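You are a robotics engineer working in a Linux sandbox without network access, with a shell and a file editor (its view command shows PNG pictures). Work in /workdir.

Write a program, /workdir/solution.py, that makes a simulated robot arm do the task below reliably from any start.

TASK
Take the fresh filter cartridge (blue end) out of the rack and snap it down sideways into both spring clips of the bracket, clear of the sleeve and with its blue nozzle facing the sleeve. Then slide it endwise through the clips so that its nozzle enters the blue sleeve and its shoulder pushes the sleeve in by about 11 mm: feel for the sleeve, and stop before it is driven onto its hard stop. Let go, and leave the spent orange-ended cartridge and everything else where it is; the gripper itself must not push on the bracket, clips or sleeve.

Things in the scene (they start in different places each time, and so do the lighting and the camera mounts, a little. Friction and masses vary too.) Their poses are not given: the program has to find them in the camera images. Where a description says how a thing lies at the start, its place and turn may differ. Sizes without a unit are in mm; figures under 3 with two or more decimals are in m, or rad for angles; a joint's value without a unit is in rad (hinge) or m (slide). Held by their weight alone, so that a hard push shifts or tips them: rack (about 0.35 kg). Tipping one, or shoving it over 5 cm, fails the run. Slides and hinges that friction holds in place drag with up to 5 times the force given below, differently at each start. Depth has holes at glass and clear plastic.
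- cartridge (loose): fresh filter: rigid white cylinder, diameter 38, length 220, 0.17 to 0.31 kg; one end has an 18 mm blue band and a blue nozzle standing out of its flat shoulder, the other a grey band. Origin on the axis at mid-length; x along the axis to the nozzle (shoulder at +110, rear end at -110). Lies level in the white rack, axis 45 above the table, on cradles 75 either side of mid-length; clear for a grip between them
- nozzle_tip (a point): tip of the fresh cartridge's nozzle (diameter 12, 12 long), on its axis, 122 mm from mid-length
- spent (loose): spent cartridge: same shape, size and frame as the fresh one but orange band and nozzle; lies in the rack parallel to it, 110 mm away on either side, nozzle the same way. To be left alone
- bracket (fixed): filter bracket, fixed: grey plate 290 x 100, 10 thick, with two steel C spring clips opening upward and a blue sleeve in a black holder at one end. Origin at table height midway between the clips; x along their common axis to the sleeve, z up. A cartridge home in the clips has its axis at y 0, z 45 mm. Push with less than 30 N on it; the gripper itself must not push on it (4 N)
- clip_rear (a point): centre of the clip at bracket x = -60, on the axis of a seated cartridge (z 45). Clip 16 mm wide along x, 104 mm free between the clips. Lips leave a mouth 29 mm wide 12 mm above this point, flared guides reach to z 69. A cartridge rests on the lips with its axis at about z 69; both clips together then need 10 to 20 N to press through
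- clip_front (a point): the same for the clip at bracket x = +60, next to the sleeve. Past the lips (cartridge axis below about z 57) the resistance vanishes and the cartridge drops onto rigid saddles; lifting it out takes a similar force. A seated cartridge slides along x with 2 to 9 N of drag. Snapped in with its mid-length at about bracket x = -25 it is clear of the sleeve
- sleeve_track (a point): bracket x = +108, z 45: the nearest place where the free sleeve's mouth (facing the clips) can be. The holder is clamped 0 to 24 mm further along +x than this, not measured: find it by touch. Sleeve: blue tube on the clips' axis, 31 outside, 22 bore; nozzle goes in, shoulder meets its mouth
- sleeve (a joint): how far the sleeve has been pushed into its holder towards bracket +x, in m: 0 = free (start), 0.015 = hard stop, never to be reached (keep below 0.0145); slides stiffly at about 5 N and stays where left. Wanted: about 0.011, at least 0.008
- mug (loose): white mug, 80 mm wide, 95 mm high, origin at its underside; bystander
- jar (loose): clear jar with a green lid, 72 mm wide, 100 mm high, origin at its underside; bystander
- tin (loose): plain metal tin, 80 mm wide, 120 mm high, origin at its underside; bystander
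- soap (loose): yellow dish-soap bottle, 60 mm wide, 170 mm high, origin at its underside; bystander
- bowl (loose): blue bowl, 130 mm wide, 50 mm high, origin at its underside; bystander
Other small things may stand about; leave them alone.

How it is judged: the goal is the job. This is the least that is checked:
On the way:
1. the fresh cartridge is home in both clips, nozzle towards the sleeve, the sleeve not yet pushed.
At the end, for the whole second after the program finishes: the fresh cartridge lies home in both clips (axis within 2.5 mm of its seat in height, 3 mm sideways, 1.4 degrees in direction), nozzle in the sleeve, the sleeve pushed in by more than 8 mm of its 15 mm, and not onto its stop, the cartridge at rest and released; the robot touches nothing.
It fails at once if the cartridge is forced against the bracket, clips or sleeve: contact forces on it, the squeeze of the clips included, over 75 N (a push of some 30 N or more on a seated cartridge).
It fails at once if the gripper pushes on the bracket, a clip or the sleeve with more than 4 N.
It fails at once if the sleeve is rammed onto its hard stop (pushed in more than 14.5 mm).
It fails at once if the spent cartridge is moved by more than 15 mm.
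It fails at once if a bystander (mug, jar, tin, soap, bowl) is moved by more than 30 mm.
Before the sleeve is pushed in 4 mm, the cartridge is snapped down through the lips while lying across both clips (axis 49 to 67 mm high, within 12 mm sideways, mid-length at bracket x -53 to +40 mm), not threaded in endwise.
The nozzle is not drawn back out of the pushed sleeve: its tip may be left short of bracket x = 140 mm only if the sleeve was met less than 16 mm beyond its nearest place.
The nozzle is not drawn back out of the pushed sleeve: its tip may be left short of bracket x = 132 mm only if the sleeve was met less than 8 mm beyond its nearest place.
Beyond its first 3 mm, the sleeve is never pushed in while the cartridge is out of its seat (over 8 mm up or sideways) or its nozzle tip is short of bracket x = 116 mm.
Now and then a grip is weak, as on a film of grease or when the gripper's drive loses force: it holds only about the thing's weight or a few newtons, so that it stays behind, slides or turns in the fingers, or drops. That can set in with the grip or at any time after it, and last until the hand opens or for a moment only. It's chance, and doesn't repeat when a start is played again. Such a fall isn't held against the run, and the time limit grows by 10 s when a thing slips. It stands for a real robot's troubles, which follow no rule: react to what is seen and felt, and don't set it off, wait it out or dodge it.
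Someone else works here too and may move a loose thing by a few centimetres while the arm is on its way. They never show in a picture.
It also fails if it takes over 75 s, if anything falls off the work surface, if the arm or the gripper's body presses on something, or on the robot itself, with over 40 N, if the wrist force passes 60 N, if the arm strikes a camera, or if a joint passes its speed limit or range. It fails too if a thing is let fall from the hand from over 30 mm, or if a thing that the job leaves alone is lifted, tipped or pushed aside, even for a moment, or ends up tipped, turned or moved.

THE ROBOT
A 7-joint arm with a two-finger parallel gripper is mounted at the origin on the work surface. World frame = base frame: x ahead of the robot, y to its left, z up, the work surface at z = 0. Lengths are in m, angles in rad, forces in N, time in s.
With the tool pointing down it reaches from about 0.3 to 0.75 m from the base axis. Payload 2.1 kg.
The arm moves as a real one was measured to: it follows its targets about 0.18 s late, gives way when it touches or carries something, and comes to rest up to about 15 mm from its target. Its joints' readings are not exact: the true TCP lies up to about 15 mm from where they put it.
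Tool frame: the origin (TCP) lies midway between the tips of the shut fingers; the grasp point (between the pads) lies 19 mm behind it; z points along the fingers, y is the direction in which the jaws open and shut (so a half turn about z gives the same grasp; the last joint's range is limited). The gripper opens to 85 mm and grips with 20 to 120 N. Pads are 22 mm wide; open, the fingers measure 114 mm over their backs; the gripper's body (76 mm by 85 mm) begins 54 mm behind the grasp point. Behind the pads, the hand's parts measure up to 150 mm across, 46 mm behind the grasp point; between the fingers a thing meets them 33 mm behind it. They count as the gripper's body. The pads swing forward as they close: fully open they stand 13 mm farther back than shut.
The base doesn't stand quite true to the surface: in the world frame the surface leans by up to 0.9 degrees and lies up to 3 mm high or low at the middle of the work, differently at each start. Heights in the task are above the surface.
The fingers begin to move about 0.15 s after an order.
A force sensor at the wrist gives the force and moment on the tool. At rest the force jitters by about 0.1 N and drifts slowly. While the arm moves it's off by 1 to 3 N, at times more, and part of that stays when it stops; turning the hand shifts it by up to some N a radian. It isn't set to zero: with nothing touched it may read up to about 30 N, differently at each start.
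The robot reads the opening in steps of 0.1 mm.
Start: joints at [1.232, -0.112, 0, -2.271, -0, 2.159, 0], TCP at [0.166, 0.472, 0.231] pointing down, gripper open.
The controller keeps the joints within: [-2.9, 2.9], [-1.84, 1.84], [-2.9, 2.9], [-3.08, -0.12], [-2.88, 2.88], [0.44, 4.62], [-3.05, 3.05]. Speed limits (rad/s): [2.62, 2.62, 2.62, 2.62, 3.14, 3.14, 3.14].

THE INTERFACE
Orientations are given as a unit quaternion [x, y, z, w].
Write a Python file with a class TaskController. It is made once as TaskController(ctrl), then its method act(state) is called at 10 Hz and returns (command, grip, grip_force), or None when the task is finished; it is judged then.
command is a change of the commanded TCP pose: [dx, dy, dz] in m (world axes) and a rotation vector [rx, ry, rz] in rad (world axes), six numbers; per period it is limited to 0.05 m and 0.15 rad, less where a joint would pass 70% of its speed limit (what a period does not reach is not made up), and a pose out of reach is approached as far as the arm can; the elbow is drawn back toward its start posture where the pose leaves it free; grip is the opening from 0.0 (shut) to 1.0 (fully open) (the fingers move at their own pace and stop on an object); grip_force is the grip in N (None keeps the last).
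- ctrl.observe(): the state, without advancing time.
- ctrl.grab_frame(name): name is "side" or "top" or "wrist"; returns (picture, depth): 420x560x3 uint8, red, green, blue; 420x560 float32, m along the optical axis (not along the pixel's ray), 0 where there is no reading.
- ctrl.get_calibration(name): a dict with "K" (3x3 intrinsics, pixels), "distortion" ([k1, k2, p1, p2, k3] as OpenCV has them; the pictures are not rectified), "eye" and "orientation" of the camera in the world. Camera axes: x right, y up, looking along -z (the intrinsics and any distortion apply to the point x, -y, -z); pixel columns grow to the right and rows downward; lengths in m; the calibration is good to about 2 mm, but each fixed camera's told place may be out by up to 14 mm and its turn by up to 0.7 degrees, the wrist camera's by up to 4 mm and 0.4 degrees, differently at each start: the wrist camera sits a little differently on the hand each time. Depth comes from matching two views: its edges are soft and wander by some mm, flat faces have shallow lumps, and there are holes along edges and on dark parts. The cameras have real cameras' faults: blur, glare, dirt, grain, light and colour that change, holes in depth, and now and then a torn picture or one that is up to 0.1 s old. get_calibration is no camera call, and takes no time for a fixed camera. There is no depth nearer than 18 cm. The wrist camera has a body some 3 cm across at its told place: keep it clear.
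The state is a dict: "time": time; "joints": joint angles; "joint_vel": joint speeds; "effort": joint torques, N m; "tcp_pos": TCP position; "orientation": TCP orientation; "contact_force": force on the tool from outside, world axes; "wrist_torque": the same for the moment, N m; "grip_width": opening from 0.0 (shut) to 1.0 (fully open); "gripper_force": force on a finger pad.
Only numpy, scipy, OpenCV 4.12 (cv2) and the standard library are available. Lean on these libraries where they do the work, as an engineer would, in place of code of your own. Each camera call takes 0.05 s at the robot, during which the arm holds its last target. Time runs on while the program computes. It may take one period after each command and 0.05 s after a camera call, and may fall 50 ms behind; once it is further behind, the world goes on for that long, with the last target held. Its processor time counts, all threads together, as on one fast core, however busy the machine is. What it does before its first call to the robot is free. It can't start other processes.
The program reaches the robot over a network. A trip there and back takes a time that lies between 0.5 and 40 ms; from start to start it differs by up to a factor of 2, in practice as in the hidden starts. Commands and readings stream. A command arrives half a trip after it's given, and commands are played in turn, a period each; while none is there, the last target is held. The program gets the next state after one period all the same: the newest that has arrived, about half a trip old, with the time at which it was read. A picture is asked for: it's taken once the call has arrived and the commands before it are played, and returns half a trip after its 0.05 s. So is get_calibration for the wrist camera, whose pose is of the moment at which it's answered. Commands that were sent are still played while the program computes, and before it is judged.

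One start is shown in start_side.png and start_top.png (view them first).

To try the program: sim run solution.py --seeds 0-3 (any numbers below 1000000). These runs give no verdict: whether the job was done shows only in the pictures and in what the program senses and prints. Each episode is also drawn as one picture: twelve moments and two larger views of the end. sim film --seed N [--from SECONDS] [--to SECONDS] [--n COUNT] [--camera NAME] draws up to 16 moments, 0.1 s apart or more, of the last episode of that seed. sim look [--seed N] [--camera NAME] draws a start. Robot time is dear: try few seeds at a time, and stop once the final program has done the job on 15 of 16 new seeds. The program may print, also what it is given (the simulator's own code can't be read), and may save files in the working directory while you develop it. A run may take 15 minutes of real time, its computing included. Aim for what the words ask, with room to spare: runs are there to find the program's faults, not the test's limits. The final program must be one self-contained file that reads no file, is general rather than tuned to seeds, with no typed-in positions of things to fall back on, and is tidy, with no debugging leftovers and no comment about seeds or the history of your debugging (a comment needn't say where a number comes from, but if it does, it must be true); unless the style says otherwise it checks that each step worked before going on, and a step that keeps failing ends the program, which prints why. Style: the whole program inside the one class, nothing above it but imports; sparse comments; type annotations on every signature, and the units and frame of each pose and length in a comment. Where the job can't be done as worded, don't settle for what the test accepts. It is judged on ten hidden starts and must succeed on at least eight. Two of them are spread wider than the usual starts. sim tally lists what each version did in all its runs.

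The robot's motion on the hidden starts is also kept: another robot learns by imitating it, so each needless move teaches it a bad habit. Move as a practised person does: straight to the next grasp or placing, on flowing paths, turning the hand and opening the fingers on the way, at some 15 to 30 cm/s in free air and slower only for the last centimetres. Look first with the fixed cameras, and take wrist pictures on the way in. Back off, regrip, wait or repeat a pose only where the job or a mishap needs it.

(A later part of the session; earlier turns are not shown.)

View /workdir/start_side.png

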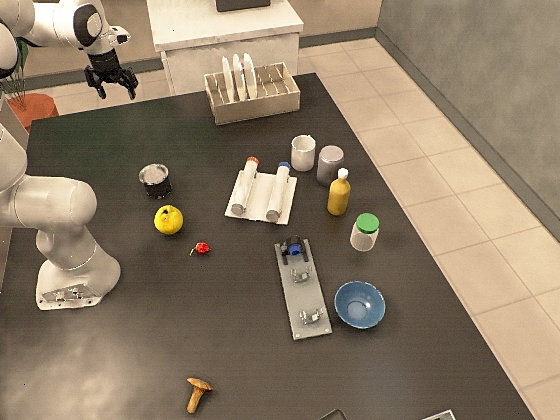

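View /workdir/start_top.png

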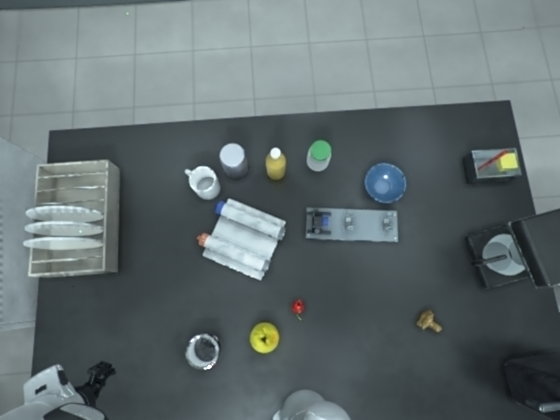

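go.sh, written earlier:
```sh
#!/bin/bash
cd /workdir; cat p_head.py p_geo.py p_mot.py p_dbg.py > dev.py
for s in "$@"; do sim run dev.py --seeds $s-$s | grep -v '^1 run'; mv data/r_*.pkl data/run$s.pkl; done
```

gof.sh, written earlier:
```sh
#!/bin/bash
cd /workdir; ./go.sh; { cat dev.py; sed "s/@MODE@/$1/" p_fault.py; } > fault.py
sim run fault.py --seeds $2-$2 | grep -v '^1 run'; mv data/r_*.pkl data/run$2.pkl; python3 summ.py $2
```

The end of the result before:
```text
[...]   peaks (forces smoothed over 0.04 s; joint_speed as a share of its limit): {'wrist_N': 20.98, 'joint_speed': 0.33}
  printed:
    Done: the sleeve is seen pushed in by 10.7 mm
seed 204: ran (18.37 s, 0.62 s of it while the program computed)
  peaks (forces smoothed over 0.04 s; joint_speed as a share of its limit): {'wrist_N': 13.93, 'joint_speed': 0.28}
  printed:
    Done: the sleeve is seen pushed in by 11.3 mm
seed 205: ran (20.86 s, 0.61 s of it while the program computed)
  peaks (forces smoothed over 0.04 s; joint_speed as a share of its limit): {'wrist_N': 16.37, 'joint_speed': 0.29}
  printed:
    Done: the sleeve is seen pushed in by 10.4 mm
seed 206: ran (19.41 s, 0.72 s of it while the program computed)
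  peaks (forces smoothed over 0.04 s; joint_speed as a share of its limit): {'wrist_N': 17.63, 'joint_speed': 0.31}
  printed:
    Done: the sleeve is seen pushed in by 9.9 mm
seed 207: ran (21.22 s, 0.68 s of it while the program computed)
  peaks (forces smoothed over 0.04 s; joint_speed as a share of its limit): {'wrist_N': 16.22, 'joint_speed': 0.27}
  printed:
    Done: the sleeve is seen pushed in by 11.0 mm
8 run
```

```bash
cd /workdir; sim run solution.py --seeds 208-215 | grep -v drawn; sim tally | tail -3; python3 -c "
import cv2,numpy as np,glob
T=[cv2.resize(cv2.imread(sorted(glob.glob(f'pics/film_*_{s}.png'))[-1])[675:1100,210:440],None,fx=.9,fy=.9) for s in range(200,216)]
cv2.imwrite('m.png',np.vstack([np.hstack(T[:8]),np.hstack(T[8:])]))"
```

View /workdir/m.png

```text
seed 208: ran (20.98 s, 1.42 s of it while the program computed)
  peaks (forces smoothed over 0.04 s; joint_speed as a share of its limit): {'wrist_N': 16.99, 'joint_speed': 0.23}
  printed:
    Done: the sleeve is seen pushed in by 11.1 mm
seed 209: ran (18.43 s, 0.46 s of it while the program computed)
  peaks (forces smoothed over 0.04 s; joint_speed as a share of its limit): {'wrist_N': 14.56, 'joint_speed': 0.31}
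  printed:
    Done: the sleeve is seen pushed in by 10.5 mm
seed 210: ran (41.66 s, 1.38 s of it while the program computed)
  peaks (forces smoothed over 0.04 s; joint_speed as a share of its limit): {'wrist_N': 38.12, 'joint_speed': 0.33}
  printed:
    13.6 s: the cartridge slid in the fingers while it was pressed
    38.5 s: the grip gave way or the cartridge jammed while sliding
    Done: the sleeve is seen pushed in by 13.8 mm
seed 211: ran (22.33 s, 1.38 s of it while the program computed)
  peaks (forces smoothed over 0.04 s; joint_speed as a share of its limit): {'wrist_N': 16.32, 'joint_speed': 0.28}
  printed:
    Done: the sleeve is seen pushed in by 10.8 mm
seed 212: ran (19.5 s, 1.02 s of it while the program computed)
  peaks (forces smoothed over 0.04 s; joint_speed as a share of its limit): {'wrist_N': 16.03, 'joint_speed': 0.26}
  printed:
    Done: the sleeve is seen pushed in by 10.7 mm
seed 213: ran (20.22 s, 0.87 s of it while the program computed)
  peaks (forces smoothed over 0.04 s; joint_speed as a share of its limit): {'wrist_N': 15.0, 'joint_speed': 0.29}
  printed:
    Done: the sleeve is seen pushed in by 10.5 mm
seed 214: ran (19.87 s, 0.93 s of it while the program computed)
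  peaks (forces smoothed over 0.04 s; joint_speed as a share of its limit): {'wrist_N': 15.83, 'joint_speed': 0.27}
  printed:
    Done: the sleeve is seen pushed in by 11.6 mm
seed 215: ran (23.3 s, 1.18 s of it while the program computed)
  peaks (forces smoothed over 0.04 s; joint_speed as a share of its limit): {'wrist_N': 15.55, 'joint_speed': 0.23}
  printed:
    10.9 s: the grip slipped; the cartridge is laid on the clips for a new one
    Done: the sleeve is seen pushed in by 11.5 mm
8 run
version 18, fault.py: 1 runs, on seeds 101; peak wrist force 17 N, highest fall 28 mm, largest shift of a thing to be left alone 174 mm
version 19, fault.py: 1 runs, on seeds 101; peak wrist force 18 N, highest fall 29 mm, largest shift of a thing to be left alone 173 mm
version 20, solution.py as it stands: 16 runs, on seeds 200-215; peak wrist force 38 N, highest fall 2 mm, largest shift of a thing to be left alone 4 mm
```

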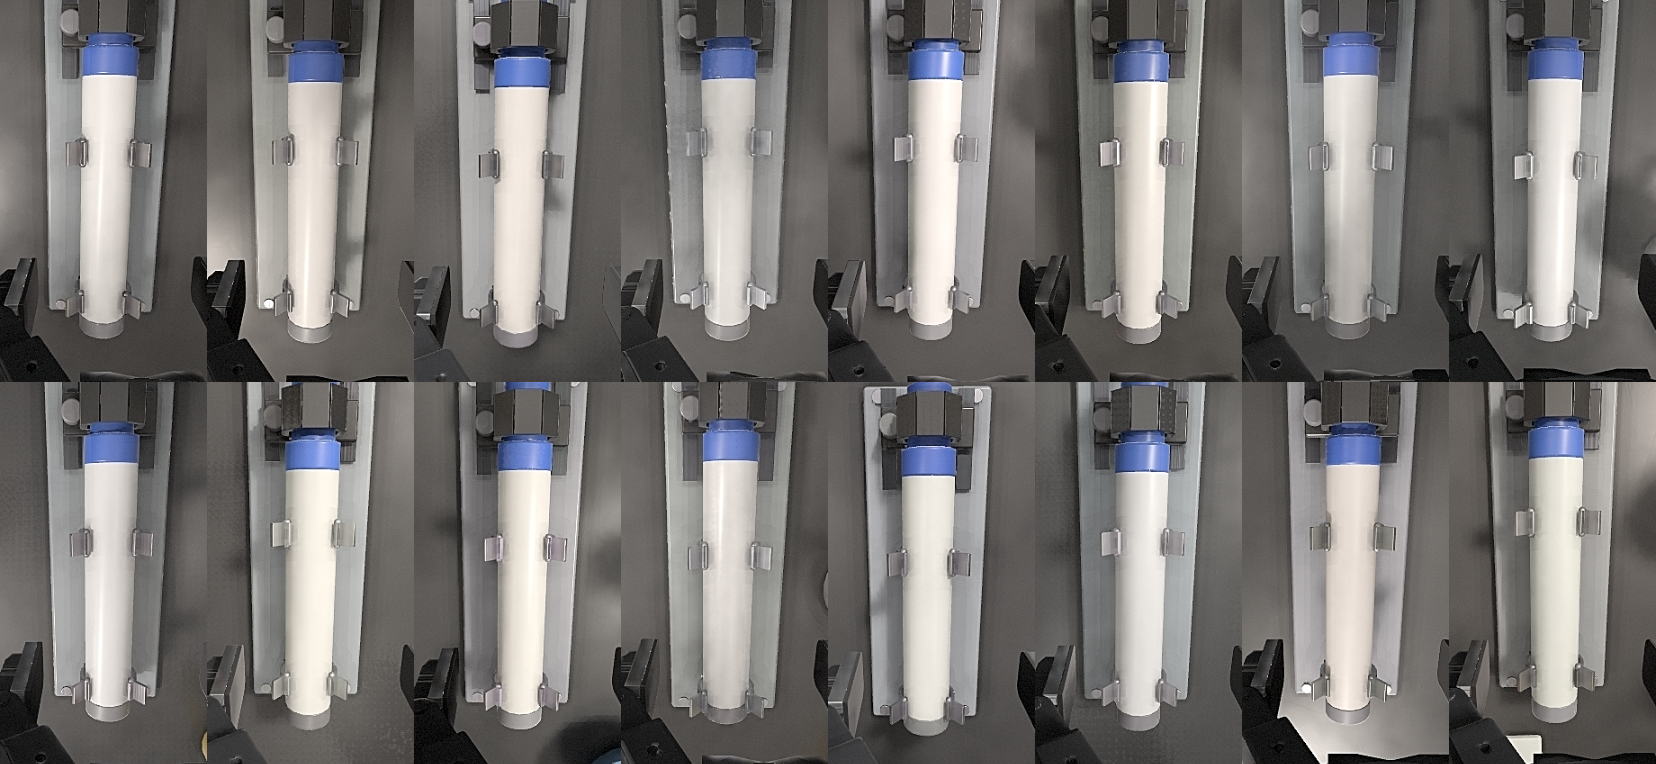

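```bash
cd /workdir && cat solution.py; ls pics | grep 210; sim tally | tail -30
```

```bash
cd /workdir && sim film --seed 210 --from 11 --to 41 --n 16; cat go.sh gof.sh p_dbg.py p_fault.py
```

```text
from collections.abc import Generator
from types import SimpleNamespace as Record
from typing import Any

import cv2
import numpy as np
from scipy.optimize import least_squares
from scipy.spatial.transform import Rotation


class TaskController:
    """Moves the fresh cartridge from the rack into the clips and slides it into the sleeve.

    Units are m, rad, N and s. A pose is a 4x4 matrix and a "six" is (x, y, z, roll, pitch, yaw),
    both in the world frame unless stated. The hand frame lies at the grasp point, with x towards
    the wrist camera and z towards the wrist. Cartridge and bracket frames are the task's.
    """

    Steps = Generator[np.ndarray, None, None]

    DT = 0.1  # s
    GRIP_FORCE = 100.0  # N
    OPEN = 0.8  # share of the full opening
    CELL = 0.004  # m, world xy: cell of the height maps
    MOST_SAG = np.repeat([0.1, 0.3], 3)  # six: the largest offset of the arm that is made up for
    FRICTION_SAG = np.array([0.008, 0.008, 0.004, 0.02, 0.02, 0.03])  # six: from joint friction
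    GIVE = 0.00004  # m/N: travel that is read but lost in the arm and the pads while pushing
    TOOL = np.array([[-1, 0, 0, 0], [0, 1, 0, 0], [0, 0, -1, -0.019], [0, 0, 0, 1]])  # hand frame

    # m, cartridge frame
    RADIUS = 0.019
    SHOULDER_X = 0.110
    BAND_X = 0.092  # where the white body meets the blue band
    GRASP_X = 0.002  # keeps the band's edge in the wrist picture

    # m, bracket frame
    PLATE = (-0.100, 0.190, 0.050, 0.010)  # rear x, front x, half width, top z
    SEAT_Z = 0.045
    SNAP_X = -0.027  # mid-length while snapping in
    HAND_X = 0.037  # the grasp point stays within this of x = 0, clear of the clips
    SLEEVE_X = (0.108, 0.132)  # range of the free sleeve's mouth
    SLEEVE_OUT = 0.018  # how far the free sleeve stands out of its holder
    PUSH = 0.011

    class Mishap(Exception):
        """A step failed; the hand lets go, looks again and retries."""

    class Stuck(Exception):
        """The job cannot go on."""

    def __init__(self, ctrl: Any) -> None:
        self.ctrl = ctrl
        self.opening = 1.0
        self.at = np.zeros(6)  # six of the hand as read
        self.ref = np.zeros(6)  # six at which the hand is wanted
        self.sag = np.zeros(6)  # six by which the arm falls short of or beyond its target
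        self.drift = np.zeros(6)  # the part of sag that friction does not explain
        self.sent: list[tuple[float, np.ndarray]] = []  # recent times and target sixes
        self.pace = 0.0  # share of the full level speed
        self.climb = 0.0  # m/s along world z
        self.zero = np.zeros(3)  # N, world frame: the force sensor's reading with nothing touched
        self.cartridge: np.ndarray | None = None  # pose, world frame, while not in the hand
        self.bracket: np.ndarray | None = None  # pose, world frame
        self.obstacles = np.zeros((0, 3))  # m: world x, y and height above the table
        self.mount = np.eye(4)  # pose of the wrist camera, hand frame
        self.held = np.eye(4)  # pose of the gripped cartridge, hand frame
        self.slipped = False
        self.holder_x: float | None = None  # m, bracket frame: the holder's face, once seen
        self.steps = self._job()

    def act(self, state: dict) -> tuple[np.ndarray, float, float] | None:
        self._sense(state)
        command = next(self.steps, None)
        return None if command is None else (command, self.opening, self.GRIP_FORCE)

    # ---- the job

    def _job(self) -> Steps:
        try:
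            self._survey()
            for _ in range(6):
                pushed = False
                try:
                    yield from self._reach()
                    yield from self._grasp()
                    if not self._on_clips(self.SEAT_Z + 0.004):
                        yield from self._carry()
                        yield from self._snap()
                    yield from self._slide()
                    pushed = True
                except self.Mishap as mishap:
                    print(f"{self.now:.1f} s: {mishap}")
                yield from self._let_go()
                if self._inspect(pushed):
                    return
            raise self.Stuck("six attempts failed")
        except self.Stuck as reason:
            print(f"Giving up at {self.now:.1f} s: {reason}")

    def _survey(self) -> None:
        """Finds cartridge and bracket with the fixed cameras and readies the wrist camera."""
        self.wrist = self._camera("wrist")
        self.mount = np.linalg.inv(self.hand) @ self.wrist.pose
        self._align_wrist_camera()
        for name in ("top", "side", "top", "side"):
            view, chart = self._overview(name)
            if chart is None:
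                continue
            if self.cartridge is None:
                self.cartridge = self._search_cartridge(view, chart)
            if self.bracket is None and (guess := self._search_bracket(chart)) is not None:
                self.bracket = self._fit_bracket(view, guess)
            if self.cartridge is not None and self.bracket is not None:
                break
        else:
            raise self.Stuck("the fixed cameras do not show both cartridge and bracket")
        tall = np.argwhere((chart.height > 0.08) & (chart.height < 0.2))
        self.obstacles = np.c_[chart.origin + tall * self.CELL, chart.height[tuple(tall.T)]]
        self._sense(self.ctrl.observe())
        self.at = self._goal(self.hand)
        self.sent = [(-np.inf, self.at.copy())]
        self._rebase()

    def _reach(self) -> Steps:
        """Brings the open hand round the cartridge, following it in wrist pictures."""
        self.opening, zero = self.OPEN, self.force
        heights, confirmed, lost, waited = [], False, 0, 0
        for _ in range(150):
            goal = self._grasp_goal()
            miss, above = self._miss(goal), self.at[2] - goal[2]
            if above > 0.06:  # any lower, the cartridge is too near the camera to have depth
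                zero = self.force
                if miss < (0.03 if lost else 0.09) and self._look_due():
                    view = self._look()
                    found = self._fit_cartridge(view, self.cartridge)
                    if found is not None:
                        if np.linalg.norm(found[:3, 3] - self.cartridge[:3, 3]) > 0.02:
                            heights = []
                        self.cartridge, lost = self._steady(found, heights), 0
                    elif miss < 0.05:
                        lost += 1
                        self._find_again(view, lost)
                    goal = self._grasp_goal()
                    miss = self._miss(goal)
                    confirmed = found is not None and miss < 0.025 and len(heights) > 1
            elif np.linalg.norm(self.force - zero) > 8:
                self._rebase()
                raise self.Mishap("the fingers met something on the way down")
            waited += above < 0.008
            if above < 0.008 and miss < 0.003 + 0.0002 * waited:
                return
            if confirmed:
                height = goal[2] + (0.07 if miss > 0.012 and above > 0.05 else 0)
            else:
                height = goal[2] + min(0.18, 0.085 + 0.8 * miss + 0.04 * max(lost - 1, 0))
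            yield self._steer(goal, height, pace=float(above > 0.04 or confirmed))
        raise self.Mishap("the hand does not get to the cartridge")

    def _find_again(self, view: Record, misses: int) -> None:
        """Searches for a cartridge that is not where it was expected."""
        if misses > 20:
            raise self.Stuck("the fresh cartridge is not to be found")
        chart = self._height_map(view, self.at[:2] - 0.3, self.at[:2] + 0.3)
        found = None if chart is None else self._search_cartridge(view, chart)
        if found is None and misses > 1:
            view, chart = self._overview("top" if misses % 2 else "side")
            found = None if chart is None else self._search_cartridge(view, chart)
        if found is not None:
            self.cartridge = found
        self._sense(self.ctrl.observe())

    def _grasp_goal(self) -> np.ndarray:
        """Six of the hand for the grasp, leaning back against the way it yields when pushing."""
        along = self.GRASP_X
        if self._on_clips():
            middle = self._in_bracket(self.cartridge)[0]
            along = np.clip(middle + along, 0.005 - self.HAND_X, self.HAND_X - 0.003) - middle
        goal = self._goal(self.cartridge @ self._pose(along, 0, 0.002, pitch=-0.04))
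        goal[2] += max(0.025 - self._local(self.bracket, goal[:3])[2], 0)
        return goal

    def _grasp(self) -> Steps:
        """Closes the hand and measures where the cartridge lies in it."""
        goal, self.opening, self.zero = self._grasp_goal(), 0.0, self.force
        for _ in range(10):
            yield self._steer(goal, goal[2])
            if self._firm():
                break
        if not self._firm():
            raise self.Mishap("the fingers did not close firmly on the cartridge")
        x, _, z, _, pitch, _ = self._six(np.linalg.inv(self.hand) @ self.cartridge)
        self.held = self._pose(x, 0, z, pitch=pitch)
        shift = self._slid(self._look())
        if shift is None or abs(shift) > 0.005:
            raise self.Mishap("the cartridge is not gripped where intended")
        self.held = self.held @ self._pose(shift)
        if self._on_clips():
            # The cartridge has not moved, so the shift is the arm's and holds for the bracket too.
            self.bracket = self.bracket @ self._pose(shift)
        self.slipped = False
        self.ref, self.sag, self.climb = self.at.copy(), self.at - self.sent[-1][1], 0.0

    def _carry(self) -> Steps:
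        """Lifts the cartridge and brings it down just above the clips, watching it in the hand."""
        if self._on_clips() and abs(self._in_bracket(self.cartridge)[0] - self.SNAP_X) < 0.008:
            return
        start, cruise = self.at.copy(), self._cruise_height()
        heights, located = [], False
        for _ in range(130):
            if not self._holding():
                if np.linalg.norm(self.at[:2] - start[:2]) > 0.02:
                    self.cartridge = self._pose(*self.at[:2], 0.025, yaw=self.at[5])
                raise self.Mishap("the cartridge slipped out of the fingers")
            if not self._firm() and self.at[2] < start[2] + 0.005:
                self._rebase()
                yield from self._pause(5)
                raise self.Mishap("the grip is too weak to lift the cartridge")
            goal = self._seat_goal(self.SNAP_X)
            miss, above = self._miss(goal), self.at[2] - goal[2]
            if miss < 0.14 and above > 0.043 and self._look_due():
                view = self._look()
                self._watch_grip(view)
                found = self._fit_bracket(view, self.bracket)
                shift = None if found is None else self._find_clips(view, found)
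                if found is not None:
                    self.bracket = self._steady(found @ self._pose(shift or 0), heights)
                goal = self._seat_goal(self.SNAP_X)
                miss = self._miss(goal)
                located = (located or shift is not None) and miss < 0.025 and len(heights) > 1
            if located and miss < 0.007 and above < 0.04:
                self.zero = self.force
                return
            clear = 0.028 if located and miss < 0.01 else 0.05 + 1.2 * max(miss - 0.015, 0)
            height = goal[2] + min(clear, cruise - self.SEAT_Z)
            risen = (self.ref[2] - start[2] - 0.025) / max(height - start[2] - 0.035, 0.01)
            yield self._steer(goal, height, 1.0 if miss < 0.05 else np.clip(risen, 0, 1), 0.07)
        raise self.Stuck("the cartridge cannot be lined up with the clips")

    def _cruise_height(self) -> float:
        """Height of the cartridge's axis above the table that clears whatever is on the way."""
        height = 0.135
        for six in np.linspace(self.at, self._seat_goal(self.SNAP_X), 12):
            near = np.abs(self._local(self._pose(*six[:3], yaw=six[5]), self.obstacles))
            near = (near[:, 0] < 0.15) & (near[:, 1] < 0.06)
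            if near.sum() > 8:
                height = max(height, np.percentile(self.obstacles[near, 2], 90) + 0.05)
        return height

    def _watch_grip(self, view: Record) -> None:
        """Notes a cartridge that has slid or turned in the fingers, and how it lies now."""
        seen = self._fit_held(view)
        if seen is not None:
            x, _, z, _, pitch, _ = np.abs(self._six(seen) - self._six(self.held))
            if x > 0.004 or z > 0.007 or pitch > 0.08:
                self.held, self.slipped = seen, True

    def _snap(self) -> Steps:
        """Presses the cartridge through the lips and eases off so that it lands softly."""
        goal, regrip = self._seat_goal(self.SNAP_X), self.slipped or not self._firm()
        eased, before, peak = 0, self.at[2], 0.0
        trouble = "the cartridge does not go through the lips"
        self.cartridge = self.bracket @ self._pose(self.SNAP_X, 0, self.SEAT_Z + 0.012)
        for _ in range(90):
            force = self._load()
            # m over the seat: the cartridge meets the lips at 0.024 and breaks through near 0.015.
            above, speed = self.at[2] - goal[2], (self.at[2] - before) / self.DT
            before, peak = self.at[2], max(peak, force[2])
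            if regrip and (force[2] > 4 or above < 0.022):
                trouble = "the grip slipped; the cartridge is laid on the clips for a new one"
                break
            if force[2] > (10 if above > 0.032 else 28) and above > 0.005 or not self._holding():
                break
            if above < -0.007 or speed > -0.005 and above < (0.005 if force[2] > 4 else 0.002):
                trouble = None
                break
            eased -= 1
            on_guide = above > 0.0255 and abs(force[1]) > 2.5 and force[2] > 6
            breaking = above < 0.02 and speed < -0.008 and above + 0.35 * speed < 0.0105
            if breaking and self.ref[2] < goal[2] - 0.005:
                self.ref[2], eased = goal[2] - 0.002, 2
            elif eased <= 0 and not on_guide:
                in_lips = above < 0.0215
                near_peak = in_lips and force[2] > max(0.65 * peak, 4)
                self.ref[2] -= 0.0016 if near_peak else 0.003 if in_lips or regrip else 0.0045
            self.ref[3:] += np.clip(goal[3:] - self.ref[3:], -0.015, 0.015)
            yield self._comply(force * [1, 1, 0])
        self._rebase()
        yield self._send()
        if trouble:
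            raise self.Mishap(trouble)
        view = self._look()
        shift = self._slid(view)
        if shift is None or abs(shift) > 0.004 or self.at[2] - goal[2] + self._lifted(view) > 0.008:
            raise self.Mishap("the cartridge slid in the fingers while it was pressed")
        self.held = self.held @ self._pose(shift)

    def _slide(self) -> Steps:
< truncated lines 298-663 >
...)
        best, best_merit = None, 0.0
        for _ in range(5):
            k, i, j = np.unravel_index(scores.argmax(), scores.shape)
            if (score := scores[k, i, j]) < 0.35:
                break
            u, v = np.indices(chart.seen.shape) - np.array([i, j])[:, None, None]
            along = np.abs(u * np.cos(yaws[k]) + v * np.sin(yaws[k])) * self.CELL
            across = np.abs(v * np.cos(yaws[k]) - u * np.sin(yaws[k])) * self.CELL
            scores[:, (along < 0.14) & (across < 0.035)] = 0
            top = np.median(chart.height[(along < 0.1) & (across < 0.01) & chart.seen])
            poses = [self._map_pose(chart, (i, j), top - self.RADIUS + 0.002, yaw)
                     for yaw in (yaws[k], yaws[k] + np.pi)]
            tints = [self._end_tint(view, pose) for pose in poses]
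            merit = min(max(tints), 0.1) * score ** 2
            if max(tints) > max(0.025, -min(tints)) and merit > best_merit:
                best, best_merit = poses[np.argmax(tints)], merit
        return best

    @staticmethod
    def _blueness(colour: np.ndarray) -> np.ndarray:
        return (colour[..., 2] - colour[..., 0]) / (colour[..., 2] + colour[..., 0] + 10)

    def _skin(self, view: Record, cartridge: np.ndarray, xs: np.ndarray) -> np.ndarray:
        """Mean colour of the side facing the camera, at places xs along the cartridge."""
        eye = self._local(cartridge, view.pose[:3, 3])
        x, turn = np.meshgrid(xs, np.arctan2(eye[1], eye[2]) + np.linspace(-0.6, 0.6, 15))
        skin = np.dstack([x, self.RADIUS * np.sin(turn), self.RADIUS * np.cos(turn)])
        return self._sample(view, view.picture, self._apply(cartridge, skin)).mean(0)

    def _find_band(self, view: Record, cartridge: np.ndarray, span: float) -> float | None:
        """Shift along the axis that puts the band's edge where it is seen."""
        step, side = 0.00025, 12
        shifts = np.arange(-span, span, step)
        colour = self._skin(view, cartridge, self.BAND_X + shifts)
        means = np.convolve(self._blueness(colour), np.ones(side) / side, "valid")
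        rise = np.nan_to_num(means[side:] - means[:-side])
        if rise.max() < 0.04:
            return None
        # The first strong rise is the band's; the nozzle and the sleeve lie beyond it.
        first = np.argmax(rise > 0.5 * rise.max())
        start = first + rise[first:first + 2 * side].argmax()
        near = slice(start, start + 2 * side)
        fall = np.maximum(-np.diff(colour[near, 0]), 1e-6) ** 2
        return float(np.average(shifts[near][1:] - step / 2, weights=fall))

    def _fit_cartridge(self, view: Record, guess: np.ndarray) -> np.ndarray | None:
        """Refines a pose: the axis from depth, the place along it from the band."""
        pose = guess
        for margin in (0.016, 0.006):
            p = self._local(pose, view.points)
            p = p[(np.abs(p[:, 0]) < 0.1) & (p[:, 2] > 0.012 - margin)
                  & (np.hypot(p[:, 1], p[:, 2]) < self.RADIUS + margin)]
            if len(p) < 300 or p[:, 0].std() < 0.025:
                return None
            x, y, z = p[::len(p) // 800 + 1].T
            fit = least_squares(
                lambda q: np.hypot(y - q[0] - q[1] * x, z - q[2] + q[3] * x) - self.RADIUS,
                [np.median(y), 0, np.median(z) - 0.015, 0], loss="soft_l1", f_scale=0.001,
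                x_scale=[1, 10, 1, 10], max_nfev=12)
            pose = pose @ self._pose(y=fit.x[0], yaw=fit.x[1], z=fit.x[2], pitch=fit.x[3])
        shift = self._find_band(view, pose, 0.035)
        if np.median(np.abs(fit.fun)) > 0.0015 or shift is None:
            return None
        pose = pose @ self._pose(shift)
        return pose if self._end_tint(view, pose) > 0.05 else None

    def _end_tint(self, view: Record, cartridge: np.ndarray) -> float:
        """How much bluer than the body the band is: positive for blue, negative for orange."""
        blue = self._blueness(self._skin(view, cartridge, np.arange(0.05, 0.108, 0.001)))
        body, band = blue[:30], blue[46:]
        if np.isnan(body).all() or np.isnan(band).all():
            return 0.0
        return float(np.nanmean(band) - np.nanmean(body))

    def _fit_held(self, view: Record) -> np.ndarray | None:
        """Pose of the carried cartridge in the hand frame, from its outline in the depth."""
        rows, middle = np.arange(8, 250, 4), 318
        near = (self._holes(view.depth) > 0)[rows]  # too near the camera to have depth
        rows, near = rows[near[:, middle]], near[near[:, middle]]
        if len(rows) < 25:
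            return None
        columns = np.r_[middle - near[:, middle::-1].argmin(1) + 2,
                        middle + near[:, middle:].argmin(1) - 3]
        rays = self.wrist.rays[np.r_[rows, rows], columns] @ self.mount[:3, :3].T
        sides = np.repeat([1, -1], len(rows))

        def misfit(q: np.ndarray) -> np.ndarray:
            normals = np.cross(rays, [np.cos(q[2]), 0, -np.sin(q[2])])
            normals /= np.linalg.norm(normals, axis=1, keepdims=True)
            return normals @ ([0, q[0], q[1]] - self.mount[:3, 3]) - sides * self.RADIUS

        start = self._six(self.held)
        fit = least_squares(misfit, [0, start[2], start[4]], loss="soft_l1", f_scale=0.0003,
                            x_scale=[1, 4, 40], max_nfev=20)
        if np.percentile(np.abs(fit.fun), 70) > 0.001 or abs(fit.x[0]) > 0.003:
            return None
        pose = self._pose(z=fit.x[1], pitch=fit.x[2])
        shift = self._find_band(view, view.hand @ pose, 0.045)
        # A band that is not seen is taken to have slid forward, just out of the picture.
        return pose @ self._pose(0.012 if shift is None else shift)

    def _slid(self, view: Record) -> float | None:
        """How far the held cartridge lies ahead of its expected place, along its axis."""
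        return self._find_band(view, view.hand @ self.held, 0.045)

    def _lifted(self, view: Record) -> float:
        """How far the held cartridge lies above its expected place, from its apparent width."""
        cartridge, angles = view.hand @ self.held, []
        _, eye_y, eye_z = self._local(cartridge, view.pose[:3, 3])
        for side, widest in ((1, 0.023), (-1, 0.029)):
            y, x = np.meshgrid(side * np.arange(0.016, widest, 0.0002),
                               np.arange(0.02, 0.055, 0.001))
            strip = self._apply(cartridge, np.dstack([x, y, x * 0]))
            bright = self._sample(view, view.picture, strip).mean((0, 2))
            edge = y[0, 2 + np.argmax(np.abs(bright[4:] - bright[:-4]))]
            angles.append(np.arctan2(edge - eye_y, eye_z))
        distance = self.RADIUS / np.sin((angles[0] - angles[1]) / 2)
        return float(eye_z - distance * np.cos(np.mean(angles)))

    # ---- finding the bracket

    def _search_bracket(self, chart: Record) -> np.ndarray | None:
        """Pose at which plate, holder and clips (bracket frame) best explain the height map."""
        rear, front, half, top = self.PLATE
        height = np.clip(chart.height, -0.005, 0.06)
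        yaws, costs = np.radians(np.arange(0, 360, 6)), []
        for yaw in yaws:
            x, y = self._stencil(yaw, 0.212)
            window = (x > rear - 0.015) & (x < front + 0.01) & (y < half + 0.015)
            model = (top * ((x > rear) & (x < front) & (y < half))
                     + 0.04 * ((np.abs(x - 0.145) < 0.025) & (y < 0.022))
                     + 0.025 * ((np.abs(np.abs(x) - 0.06) < 0.01) & (np.abs(y - 0.022) < 0.011)))
            model = cv2.GaussianBlur(model, (0, 0), 1) * window
            costs.append(1 + (self._correlate(height ** 2, window)
                              - 2 * self._correlate(height, model)) / (model ** 2).sum())
        k, i, j = np.unravel_index(np.argmin(costs), np.shape(costs))
        return self._map_pose(chart, (i, j), 0, yaws[k]) if costs[k][i, j] < 0.6 else None

    @staticmethod
    def _peak(values: np.ndarray) -> float:
        """Index of the maximum, to a fraction."""
        k = int(np.clip(values.argmax(), 1, len(values) - 2))
        before, at, after = values[k - 1:k + 2]
        return k + float(np.clip((after - before) / (2 * (2 * at - before - after) + 1e-9), -1, 1))

    def _fit_bracket(self, view: Record, guess: np.ndarray) -> np.ndarray | None:
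        """Refines a pose on the table's plane and the plate's outline, as far as that is seen."""
        rear, front, half, top = self.PLATE
        p = self._local(guess, view.points)
        x, y = p[:, 0], np.abs(p[:, 1])
        on_plate = (y < half - 0.012) & (x > rear + 0.01) & (x < 0.1)
        on_table = (y > half + 0.012) & (y < 0.14) & (x > rear - 0.03) & (x < front + 0.03)
        plane = self._fit_plane((p - np.outer(on_plate, [0, 0, top]))[on_plate | on_table])
        if plane is None:
            return None
        pose = guess @ self._pose(z=plane[2], roll=plane[1], pitch=-plane[0])

        # Brightness and height both step up onto the plate; they are resampled at 1 mm.
        rise = self._rise(view, pose)
        relief = np.clip(np.where(view.depth > 0, rise / top, 0.5), 0, 1).astype(np.float32)
        layers = np.dstack([np.log(view.picture.mean(2) + 10), cv2.medianBlur(relief, 3) / 2])
        hidden = self._holes(view.depth) | (rise > 0.025)
        layers[cv2.dilate(hidden, np.ones((5, 5), np.uint8)) > 0] = np.nan
        x, y = np.meshgrid(np.arange(rear - 0.05, front + 0.0505, 0.001),
                           np.arange(-0.09, 0.0905, 0.001))

        def slope(frame: np.ndarray, axis: int) -> np.ndarray:
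            flat = self._sample(view, layers, self._apply(frame, np.dstack([x, y, x * 0 + top])))
            steps = np.nan_to_num(np.gradient(cv2.GaussianBlur(flat, (5, 5), 1), axis=axis))
            return np.tanh(steps / 0.25).astype(np.float32)

        sides = slope(pose, 0).sum(2)[:, 50:-50]
        turns, width, scores = np.arange(-0.1, 0.101, 0.004), round(2000 * half), []
        for turn in turns:
            shear = np.array([[1, 0, 0], [-turn, 1, -turn * 1000 * rear]])
            sums = cv2.warpAffine(sides, shear, sides.shape[::-1]).sum(1)
            scores.append(sums[:-width] - sums[width:])
        scores = np.array(scores)
        if scores.max() < 50:
            return None
        best = scores.max(1)
        pose = pose @ self._pose(y=y[0, 0] + half + self._peak(scores[best.argmax()]) / 1000,
                                 yaw=turns[0] + 0.004 * self._peak(best))

        # An end counts where both steps show beside the rails.
        sums = slope(pose, 1)[np.abs(np.abs(y[:, 0]) - 0.043) < 0.0055].sum(0)
        length = round(1000 * (front - rear))
        ends = np.maximum(sums[:-length] - sums[length:], 0).prod(1)
        return pose @ self._pose(self._peak(ends) / 1000 - 0.05 if ends.max() > 3 else 0)

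    def _rise(self, view: Record, frame: np.ndarray) -> np.ndarray:
        """Each pixel's z in the given frame, 0 where there is no depth."""
        up = (frame[:3, 2] @ view.pose[:3, :3]).astype(np.float32)
        rise = view.camera.rays @ up * view.depth + self._local(frame, view.pose[:3, 3])[2]
        return np.where(view.depth > 0, rise, 0)

    def _find_clips(self, view: Record, bracket: np.ndarray) -> float | None:
        """Shift along the bracket that puts the clips' flared guides where they are seen."""
        tall = (self._holes(view.depth) | (self._rise(view, bracket) > 0.045)).astype(np.float32)
        shifts, score = np.arange(-0.05, 0.0505, 0.001), 0
        for clip in (-0.06, 0.06):
            x, y = np.meshgrid(clip + shifts, np.outer([-1, 1], np.arange(0.022, 0.0285, 0.001)))
            guides = self._apply(bracket, np.dstack([x, y, 0.046 + 0.8 * np.abs(y)]))
            seen = np.nan_to_num(self._sample(view, tall, guides), nan=1)
            inside, flank = cv2.blur(seen, (17, 1)), cv2.blur(seen, (7, 1))
            bump = inside[:, 12:-12] - np.maximum(flank[:, :-24], flank[:, 24:])
            score = score + np.maximum(bump, 0).sum(0)
        if score.max() < 1.5:
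            return None
        return float(np.average(shifts[12:-12], weights=np.maximum(score - score.max() / 2, 0)))

    def _find_holder(self, view: Record, shoulder: float) -> float | None:
        """Bracket x of the holder's face, where the blue beyond the shoulder's x ends."""
        step = 0.00025
        x, y = np.meshgrid(np.arange(np.clip(shoulder + 0.001, 0.12, 0.148), 0.177, step),
                           np.linspace(-0.004, 0.004, 15))
        strip = self._apply(self.bracket, np.dstack([x, y, x * 0 + self.SEAT_Z + 0.0153]))
        blue = self._blueness(self._sample(view, view.picture, strip).mean(0))
        windows = np.lib.stride_tricks.sliding_window_view(blue, 90)
        beyond = np.where(np.isnan(windows[:, 36]), np.nan, np.fmax.reduce(windows[:, 14:], 1))
        drop = np.nan_to_num(windows[:, :6].mean(1) - beyond)
        if drop.max() < 0.04:
            return None
        # The first end of the blue is the face; a pushed sleeve shows again behind the holder.
        first = np.argmax(drop > 0.5 * drop.max())
        start = first + drop[first:first + 12].argmax()
        fall = np.maximum(-np.diff(blue[start:start + 20]), 1e-6) ** 2
        return float(np.average(x[0, start + 1:start + 20] - step / 2, weights=fall))
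film_60_210.png
versions 1-8: 28 runs
version 9, fault.py: 1 runs, on seeds 11; peak wrist force 18 N, highest fall 30 mm, largest shift of a thing to be left alone 5 mm
version 10, fault.py: 1 runs, on seeds 12; peak wrist force 15 N, highest fall 0 mm, largest shift of a thing to be left alone 2 mm
version 11, fault.py: 1 runs, on seeds 13; peak wrist force 14 N, highest fall 0 mm, largest shift of a thing to be left alone 0 mm
version 12, fault.py: 1 runs, on seeds 14; peak wrist force 16 N, highest fall 0 mm, largest shift of a thing to be left alone 3 mm
version 13, solution.py: 6 runs, on seeds 100-105; peak wrist force 16 N, highest fall 0 mm, largest shift of a thing to be left alone 2 mm
version 14, fault.py: 1 runs, on seeds 15; peak wrist force 0 N, highest fall 0 mm, largest shift of a thing to be left alone 0 mm
version 15, fault.py: 1 runs, on seeds 16; peak wrist force 0 N, highest fall 0 mm, largest shift of a thing to be left alone 0 mm
version 16, fault.py: 1 runs, on seeds 15; peak wrist force 17 N, highest fall 0 mm, largest shift of a thing to be left alone 1 mm
version 17, fault.py: 1 runs, on seeds 101; peak wrist force 7 N, highest fall 29 mm, largest shift of a thing to be left alone 172 mm
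version 18, fault.py: 1 runs, on seeds 101; peak wrist force 17 N, highest fall 28 mm, largest shift of a thing to be left alone 174 mm
version 19, fault.py: 1 runs, on seeds 101; peak wrist force 18 N, highest fall 29 mm, largest shift of a thing to be left alone 173 mm
version 20, solution.py as it stands: 16 runs, on seeds 200-215; peak wrist force 38 N, highest fall 2 mm, largest shift of a thing to be left alone 4 mm
```

```text
picture: /workdir/pics/part_0_210.png
#!/bin/bash
cd /workdir; cat p_head.py p_mot.py p_geo.py | sed -e :a -e "/^\n*$/{\$d;N;ba" -e "}" > solution.py; cat solution.py p_dbg.py > dev.py
for s in "$@"; do sim run dev.py --seeds $s-$s | grep -v '^1 run'; mv data/r_*.pkl data/run$s.pkl; done
#!/bin/bash
cd /workdir; ./go.sh; { cat dev.py; sed "s/@MODE@/$1/" p_fault.py; } > fault.py
sim run fault.py --seeds $2-$2 | grep -v '^1 run'; mv data/r_*.pkl data/run$2.pkl; python3 summ.py $2

import pickle, time
_Base = TaskController
class TaskController(_Base):
    def __init__(s, c):
        s.log=[]; s.fr=[]; s.tag=''; s.name=f'/workdir/data/r_{time.time_ns()}.pkl'; super().__init__(c)
    def _look(s):
        v=super()._look(); s.fr.append(dict(tag=s.tag,t=s.state['time'],pic=v.picture.astype(np.uint8),depth=v.depth,pose=v.pose,hand=v.hand,cart=getattr(s,'cartridge',None),br=getattr(s,'bracket',None))); return v
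    def _overview(s,n):
        v,c=super()._overview(n)
        if s.sent: pickle.dump((n,v.picture,v.depth,s.ctrl.get_calibration(n)),open(f'/workdir/data/ov_{n}_{s.now:.0f}.pkl','wb'))
        return v,c
    def act(s, st):
        try: r=super().act(st)
        except Exception:
            import traceback; print(traceback.format_exc()); r=None
        if s.sent: s.log.append(dict(tag=s.tag,st=s.state,at=s.at.copy(),ref=s.ref.copy(),cmd=s.sent[-1][1].copy(),br=s.bracket,cart=s.cartridge,op=s.opening))
        if r is None or st['time']>72: pickle.dump((s.log,s.fr,s.wrist.K,s.wrist.lens),open(s.name,'wb'))
        return r

def _wrap(n,tag):
    f=getattr(_Base,n)
    def g(s,*a,**k):
        s.tag=tag; return f(s,*a,**k)
    setattr(TaskController,n,g)
for n,tag in dict(_reach='approach',_grasp='close',_carry='carry',_snap='press',_slide='slide',_let_go='up',_inspect='insp').items(): _wrap(n,tag)

_Dev = TaskController
class TaskController(_Dev):
    mode='@MODE@'; on=False; done=False; n=0
    def act(s, st):
        if s.on and s.mode not in('drop','stay'): st=dict(st,gripper_force=100.)
        m=s.mode
        if not s.done and not s.on and s.sent:
            if m=='move' and s.tag=='approach' and s.at[2]<.175:
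                s.cartridge=s.cartridge@s._pose(-.025,.035,yaw=.15);s.done=True;print('inject',st['time'])
            elif m!='move':
                x=s._in_bracket(s.hand)
                s.on={'drop':s.tag=='carry' and np.hypot(x[0],x[1])<.24,'drop2':s.tag=='carry' and np.hypot(x[0],x[1])<.08,'stay':s.tag=='close' and st['gripper_force']>50,'press':s.tag=='press' and x[2]<.069,'slide':s.tag=='slide' and x[0]>-.012,'sag':s.tag=='carry' and np.hypot(x[0],x[1])<.3}[m]
                if s.on: print('inject',st['time'])
        r=super().act(st)
        if s.on and r is not None:
            s.n+=1
            if r[1]>.5 or m=='sag' and s.n>2 or m in('drop','drop2') and s.n>2: s.on=False;s.done=True
            else: r=(r[0],.47 if m!='sag' else .46,20.)
        return r
```

View /workdir/pics/part_0_210.png

```bash
cd /workdir && sed -n 296,560p solution.py
```

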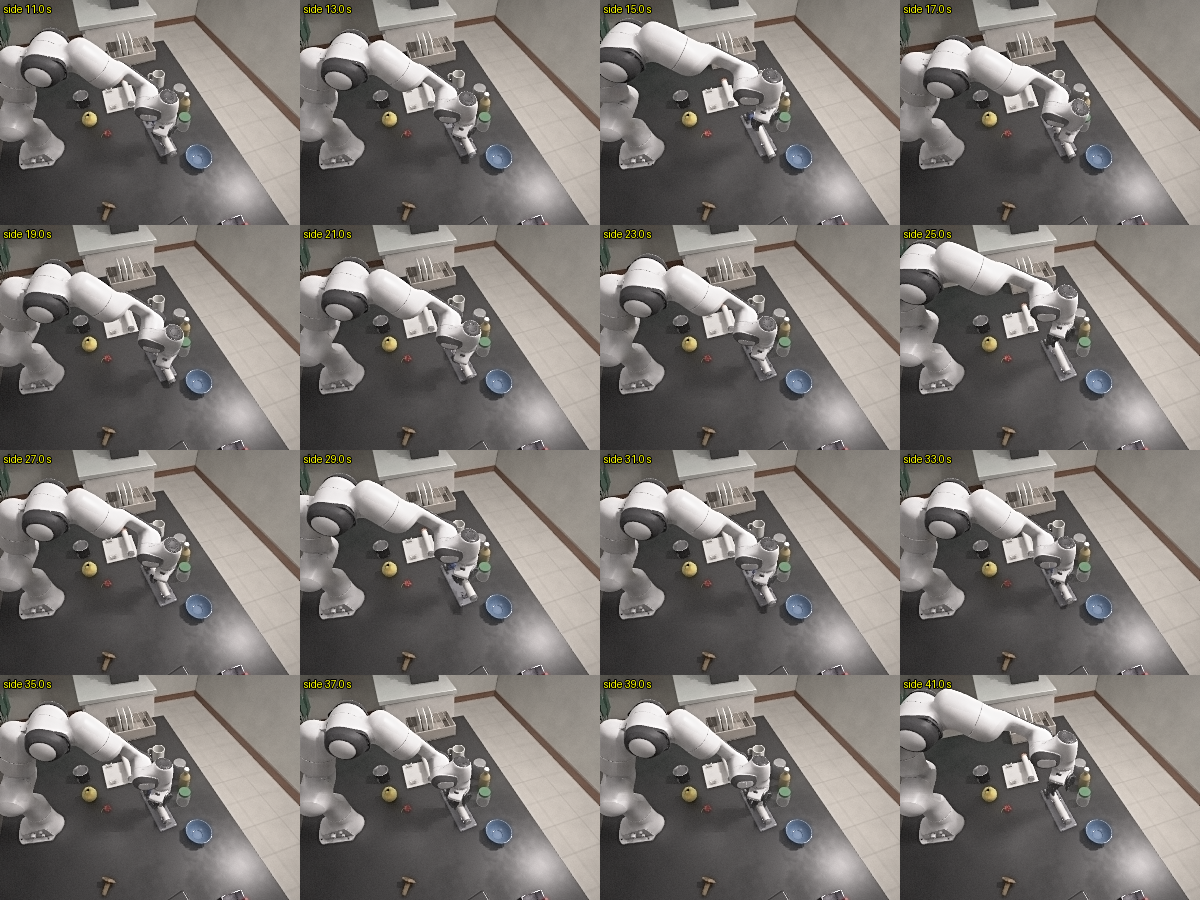

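```text

    def _slide(self) -> Steps:
        """Slides the seated cartridge until the sleeve is felt, and by PUSH from there."""
        axis, trouble = self.bracket[:3, 0], "the cartridge does not slide"
        first = self._shoulder_x()  # like seen, touch and x: m, the shoulder's x, bracket frame
        seen = np.inf if self.holder_x is None else self.holder_x - self.SLEEVE_OUT + self.PUSH
        touch, trace = np.inf, []
        for _ in range(140):
            x, force = self._shoulder_x(), self._load()
            leap = x - trace[-1][0] if trace else 0
            trace.append((x, -force[0]))
            if np.isinf(touch):
                touch = self._find_touch(np.array(trace))
            left = min(touch + self.PUSH - self.GIVE * force[0], seen) - x
            room = self.HAND_X - self._in_bracket(self.hand)[0]
            if left < 0.0004:
                trouble = None
                break
            if room < 0.001 or np.isinf(left) and x > self.SLEEVE_X[1] + 0.005:
                trouble = "the hand has run out of room before the sleeve is in"
                break
            if leap > 0.007 or -force[0] > 37 or not self._firm():
                trouble = "the grip gave way or the cartridge jammed while sliding"
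                break
            # What is commanded but not yet travelled counts, or the soft arm would overshoot.
            ahead = (self.sent[-1][1] - self._expected())[:3] @ axis
            fastest = 0.0045 if x - first < 0.0005 and np.isinf(seen) and len(trace) < 5 else 0.002
            self.ref[:3] += axis * np.clip(0.7 * (min(left, room) - ahead), 0.0004, fastest)
            yield self._comply(force * [0, 1, 1])
        self._rebase()
        yield self._send()
        shift = self._slid(self._look())
        shift = first - x if shift is None else shift
        self.cartridge = self.bracket @ self._pose(x + shift - self.SHOULDER_X, 0, self.SEAT_Z)
        if abs(shift) > 0.002:
            raise self.Mishap("the fingers slid along the cartridge")
        if trouble:
            raise self.Mishap(trouble)

    def _find_touch(self, trace: np.ndarray) -> float:
        """From rows of (bracket x, resisting force), the x of the sleeve; infinite until felt."""
        x, force = trace.T
        # The clips' drag is what was felt over the last few millimetres of free sliding.
        free = (x > x[0] + 0.001) & (x > x[-1] - 0.012) & (x < x[-1] - 0.0015)
        if free.sum() < 2 or len(x) < 4 or x[-1] < self.SLEEVE_X[0] - 0.004:
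            return np.inf
        extra = force[-3:] - np.median(force[free])
        stalled = x[-1] - x[-3] < 0.0015
        if stalled and extra[-1] > 2.5 and extra[-2] > 1.2 or extra.min() > 3.5:
            return float(x[-1 if stalled else -3])
        return np.inf

    def _let_go(self) -> Steps:
        """Opens the unloaded hand and rises to where the wrist camera sees the cartridge."""
        around = self._holding()
        for _ in range(5):
            if not around or np.abs(self._load()).max() < 5:
                break
            yield self._send()
        self.opening = self.OPEN
        for _ in range(8):
            if not around or self.state["grip_width"] > 0.55:
                break
            yield self._send()
        goal, table = self.ref.copy(), self.bracket[2, 3]
        goal[2], goal[3:5] = max(goal[2], table + (0.18 if self._on_clips() else 0.14)), (0, -0.04)
        for _ in range(25):
            if self.at[2] > goal[2] - 0.004 and self.state["grip_width"] > 0.55:
                break
            yield self._steer(goal, goal[2], float(self.at[2] > table + 0.08))

    def _inspect(self, pushed: bool) -> bool:
        """Whether the released cartridge lies home in the clips with the sleeve pushed in."""
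        if not self._on_clips():
            return False
        depths = []
        for _ in range(3):
            view = self._look()
            bracket = self._fit_bracket(view, self.bracket)
            cartridge = self._fit_cartridge(view, self.cartridge)
            if bracket is None or cartridge is None:
                continue
            self.bracket = bracket @ self._pose(self._find_clips(view, bracket) or 0)
            self.cartridge = cartridge
            if not self._on_clips(self.SEAT_Z + 0.004):
                return False
            shoulder = self._in_bracket(cartridge)[0] + self.SHOULDER_X
            face = self._find_holder(view, shoulder)
            if face is not None:
                self.holder_x = face
                depths.append(self.SLEEVE_OUT - face + shoulder)
                if depths[-1] > (0.0085 if pushed else 0.0095):
                    print(f"Done: the sleeve is seen pushed in by {1000 * depths[-1]:.1f} mm")
                    return True
        if pushed and not depths:
            print("Done by touch: the wrist camera could not confirm the sleeve's depth")
            return True
        if depths:
            print(f"{self.now:.1f} s: {1000 * (self.PUSH - depths[-1]):.1f} mm are left to slide")
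        return False

    # ---- where things are

    def _in_bracket(self, pose: np.ndarray) -> np.ndarray:
        """The six of a world pose in the bracket frame."""
        return self._six(np.linalg.inv(self.bracket) @ pose)

    def _on_clips(self, highest: float = 0.08) -> bool:
        """Whether the cartridge lies along the clips with its axis below this bracket z."""
        x, y, z, _, _, yaw = self._in_bracket(self.cartridge)
        return abs(x) < 0.06 and abs(y) < 0.012 and abs(yaw) < 0.1 and 0.035 < z < highest

    def _shoulder_x(self) -> float:
        """Bracket x of the held cartridge's shoulder."""
        return self._in_bracket(self.hand @ self.held)[0] + self.SHOULDER_X

    def _seat_goal(self, x: float) -> np.ndarray:
        """Six of the hand that seats the held cartridge with its mid-length at bracket x."""
        return self._goal(self.bracket @ self._pose(x, 0, self.SEAT_Z) @ np.linalg.inv(self.held))

    def _holding(self) -> bool:
        return 0.36 < self.state["grip_width"] < 0.5

    def _firm(self) -> bool:
        return self._holding() and self.state["gripper_force"] > 0.4 * self.GRIP_FORCE

    def _load(self) -> np.ndarray:
        """Force on the hand since it last touched nothing, bracket frame."""
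        return (self.force - self.zero) @ self.bracket[:3, :3]

    @staticmethod
    def _steady(pose: np.ndarray, heights: list[float]) -> np.ndarray:
        """Takes the median of recent heights: a late picture on the way down reads too low."""
        heights.append(pose[2, 3])
        recent = sorted(heights[-3:])
        pose[2, 3] = recent[len(recent) // 2]
        return pose

    # ---- moving

    def _sense(self, state: dict) -> None:
        self.state, self.now, self.force = state, state["time"], state["contact_force"]
        self.hand = self._hand_of(state)
        self.at = self._six(self.hand, self.at[5])

    def _goal(self, hand: np.ndarray) -> np.ndarray:
        """The six of a hand pose, with the yaw on the turn that the last joint can reach."""
        return self._six(hand, np.arctan2(hand[1, 3], hand[0, 3]) + np.pi - 0.1)

    def _miss(self, goal: np.ndarray) -> float:
        """Level distance from a goal, plus what the yaw error amounts to 0.1 m from the hand."""
        gap = goal - self.at
        return float(np.linalg.norm(gap[:2]) + 0.1 * abs(gap[5]))

    def _rebase(self) -> None:
        """Takes the present pose as the one wanted, which also unloads the arm's spring."""
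        self.ref, self.sag = self.at.copy(), self.drift.copy()
        self.pace = self.climb = 0.0

    def _pause(self, periods: int) -> Steps:
        for _ in range(periods):
            yield self._send()

    def _steer(self, goal: np.ndarray, height: float, pace: float = 1.0,
               sink: float = 0.2) -> np.ndarray:
        """One period of a smooth move: level travel and turn end together, height runs apart."""
        gap = goal - self.ref
        gap[2] = 0
        left = max(np.linalg.norm(gap[:2]) / 0.26, np.linalg.norm(gap[3:]) / 1.35, 1e-6)  # s
        self.pace = min(pace, self.pace + 0.25, np.sqrt(left / 0.35), left / 0.14)
        self.ref += gap * self.pace * self.DT / left
        rise = height - self.ref[2]
        wanted = np.sign(rise) * min(0.2, np.sqrt(0.45 * abs(rise)), abs(rise) / 0.16)
        wanted = max(wanted, -sink)
        self.climb = np.clip(wanted, min(self.climb, 0) - 0.07, max(self.climb, 0) + 0.07)
        self.ref[2] += self.climb * self.DT
        self._learn_sag()
        return self._send()

    def _learn_sag(self) -> None:
        """Tracks the arm's offset from its target; along a fast move it is not told from lag."""
        expected = self._expected()
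        lead, error = self.sent[-1][1] - expected, self.at - expected - self.sag
        for part, fast in ((slice(0, 3), 0.008), (slice(3, 6), 0.05)):
            along = lead[part] * (lead[part] @ error[part]) / (lead[part] @ lead[part] + fast ** 2)
            self.sag[part] += 0.45 * (error[part] - along)
        self.sag = np.clip(self.sag, -self.MOST_SAG, self.MOST_SAG)
        self.drift = self.sag - np.clip(self.sag, -self.FRICTION_SAG, self.FRICTION_SAG)

    def _comply(self, force: np.ndarray) -> np.ndarray:
        """Yields to a force given in the bracket frame."""
        self.ref[:3] += self.bracket[:3, :3] @ np.clip(0.0004 * force, -0.0025, 0.0025)
        return self._send()

    def _expected(self) -> np.ndarray:
        """Six at which an arm with nothing but lag would be now."""
        times, targets = zip(*self.sent)
        played = np.searchsorted(times, self.now - np.linspace(0.13, 0.35, 12), "right") - 1
        return np.mean([targets[max(k, 0)] for k in played], 0)

    def _send(self) -> np.ndarray:
        """The command that takes the hand to its reference, allowing for the arm's offset."""
        last = self.sent[-1][1]
        step = self.ref - self.sag - last
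        step /= max(1, np.linalg.norm(step[:3]) / 0.046, np.linalg.norm(step[3:]) / 0.148)
        self.sent = self.sent[-8:] + [(self.now, last + step)]
        old, new = (self._pose(*six) @ self.TOOL for six in (last, last + step))
        turn = Rotation.from_matrix(new[:3, :3] @ old[:3, :3].T).as_rotvec()
        return np.r_[new[:3, 3] - old[:3, 3], turn]

    # ---- taking pictures

    def _look_due(self) -> bool:
        return self.now > self.looked + 0.25

    def _look(self) -> Record:
        """A wrist picture, placed where the hand was when it was taken."""
        before = self.ctrl.observe()
        picture, depth = self.ctrl.grab_frame("wrist")
        self._sense(self.ctrl.observe())
        self.looked = self.now
        share = 0.045 / max(self.now - before["time"], 0.045)
        earlier = self._six(self._hand_of(before), self.at[5])
        hand = self._pose(*self.at + share * (earlier - self.at))
        view = self._view(self.wrist, hand @ self.mount, picture, depth, 2)
        view.hand = hand
        return view

    def _overview(self, name: str) -> tuple[Record, Record | None]:
        """A fixed camera's picture and its height map of the arm's reach."""
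        camera = self._camera(name)
        view = self._view(camera, camera.pose, *self.ctrl.grab_frame(name), 1)
        return view, self._height_map(view, np.array([0.2, -0.64]), np.array([0.84, 0.64]))

    def _align_wrist_camera(self) -> None:
        """Corrects the camera's place on the hand by where the open fingertips appear."""
        holes = self._holes(self._look().depth)
        left = int(np.median(318 - holes[292:325, 318::-1].argmax(1)))
        right = int(np.median(318 + holes[292:325, 318:].argmax(1)))
        if 198 < right - left < 222:
            tips = holes[320:240:-1, np.r_[left - 16:left - 6, right + 12:right + 22]]
            pixel = np.array([(left + right) / 2, np.median(320 - tips.argmin(0))])
            # With a true mount the tips' midpoint is at this pixel, 0.146 m from the camera.
            shift = ([319.4, 272.0] - pixel) * 0.146 / self.wrist.K[0, 0]
            self.mount = self.mount @ self._pose(*np.clip(shift, -0.005, 0.005))

    # ---- geometry

    @staticmethod
    def _pose(x: float = 0, y: float = 0, z: float = 0,
              roll: float = 0, pitch: float = 0, yaw: float = 0) -> np.ndarray:
        pose = np.eye(4)
        pose[:3, :3] = Rotation.from_euler("xyz", [roll, pitch, yaw]).as_matrix()
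        pose[:3, 3] = x, y, z
        return pose

    @staticmethod
    def _quat_pose(position: np.ndarray, quat: np.ndarray) -> np.ndarray:
        pose = np.eye(4)
        pose[:3, :3] = Rotation.from_quat(quat).as_matrix()
        pose[:3, 3] = position
        return pose

    @staticmethod
    def _six(pose: np.ndarray, near_yaw: float = 0.0) -> np.ndarray:
```

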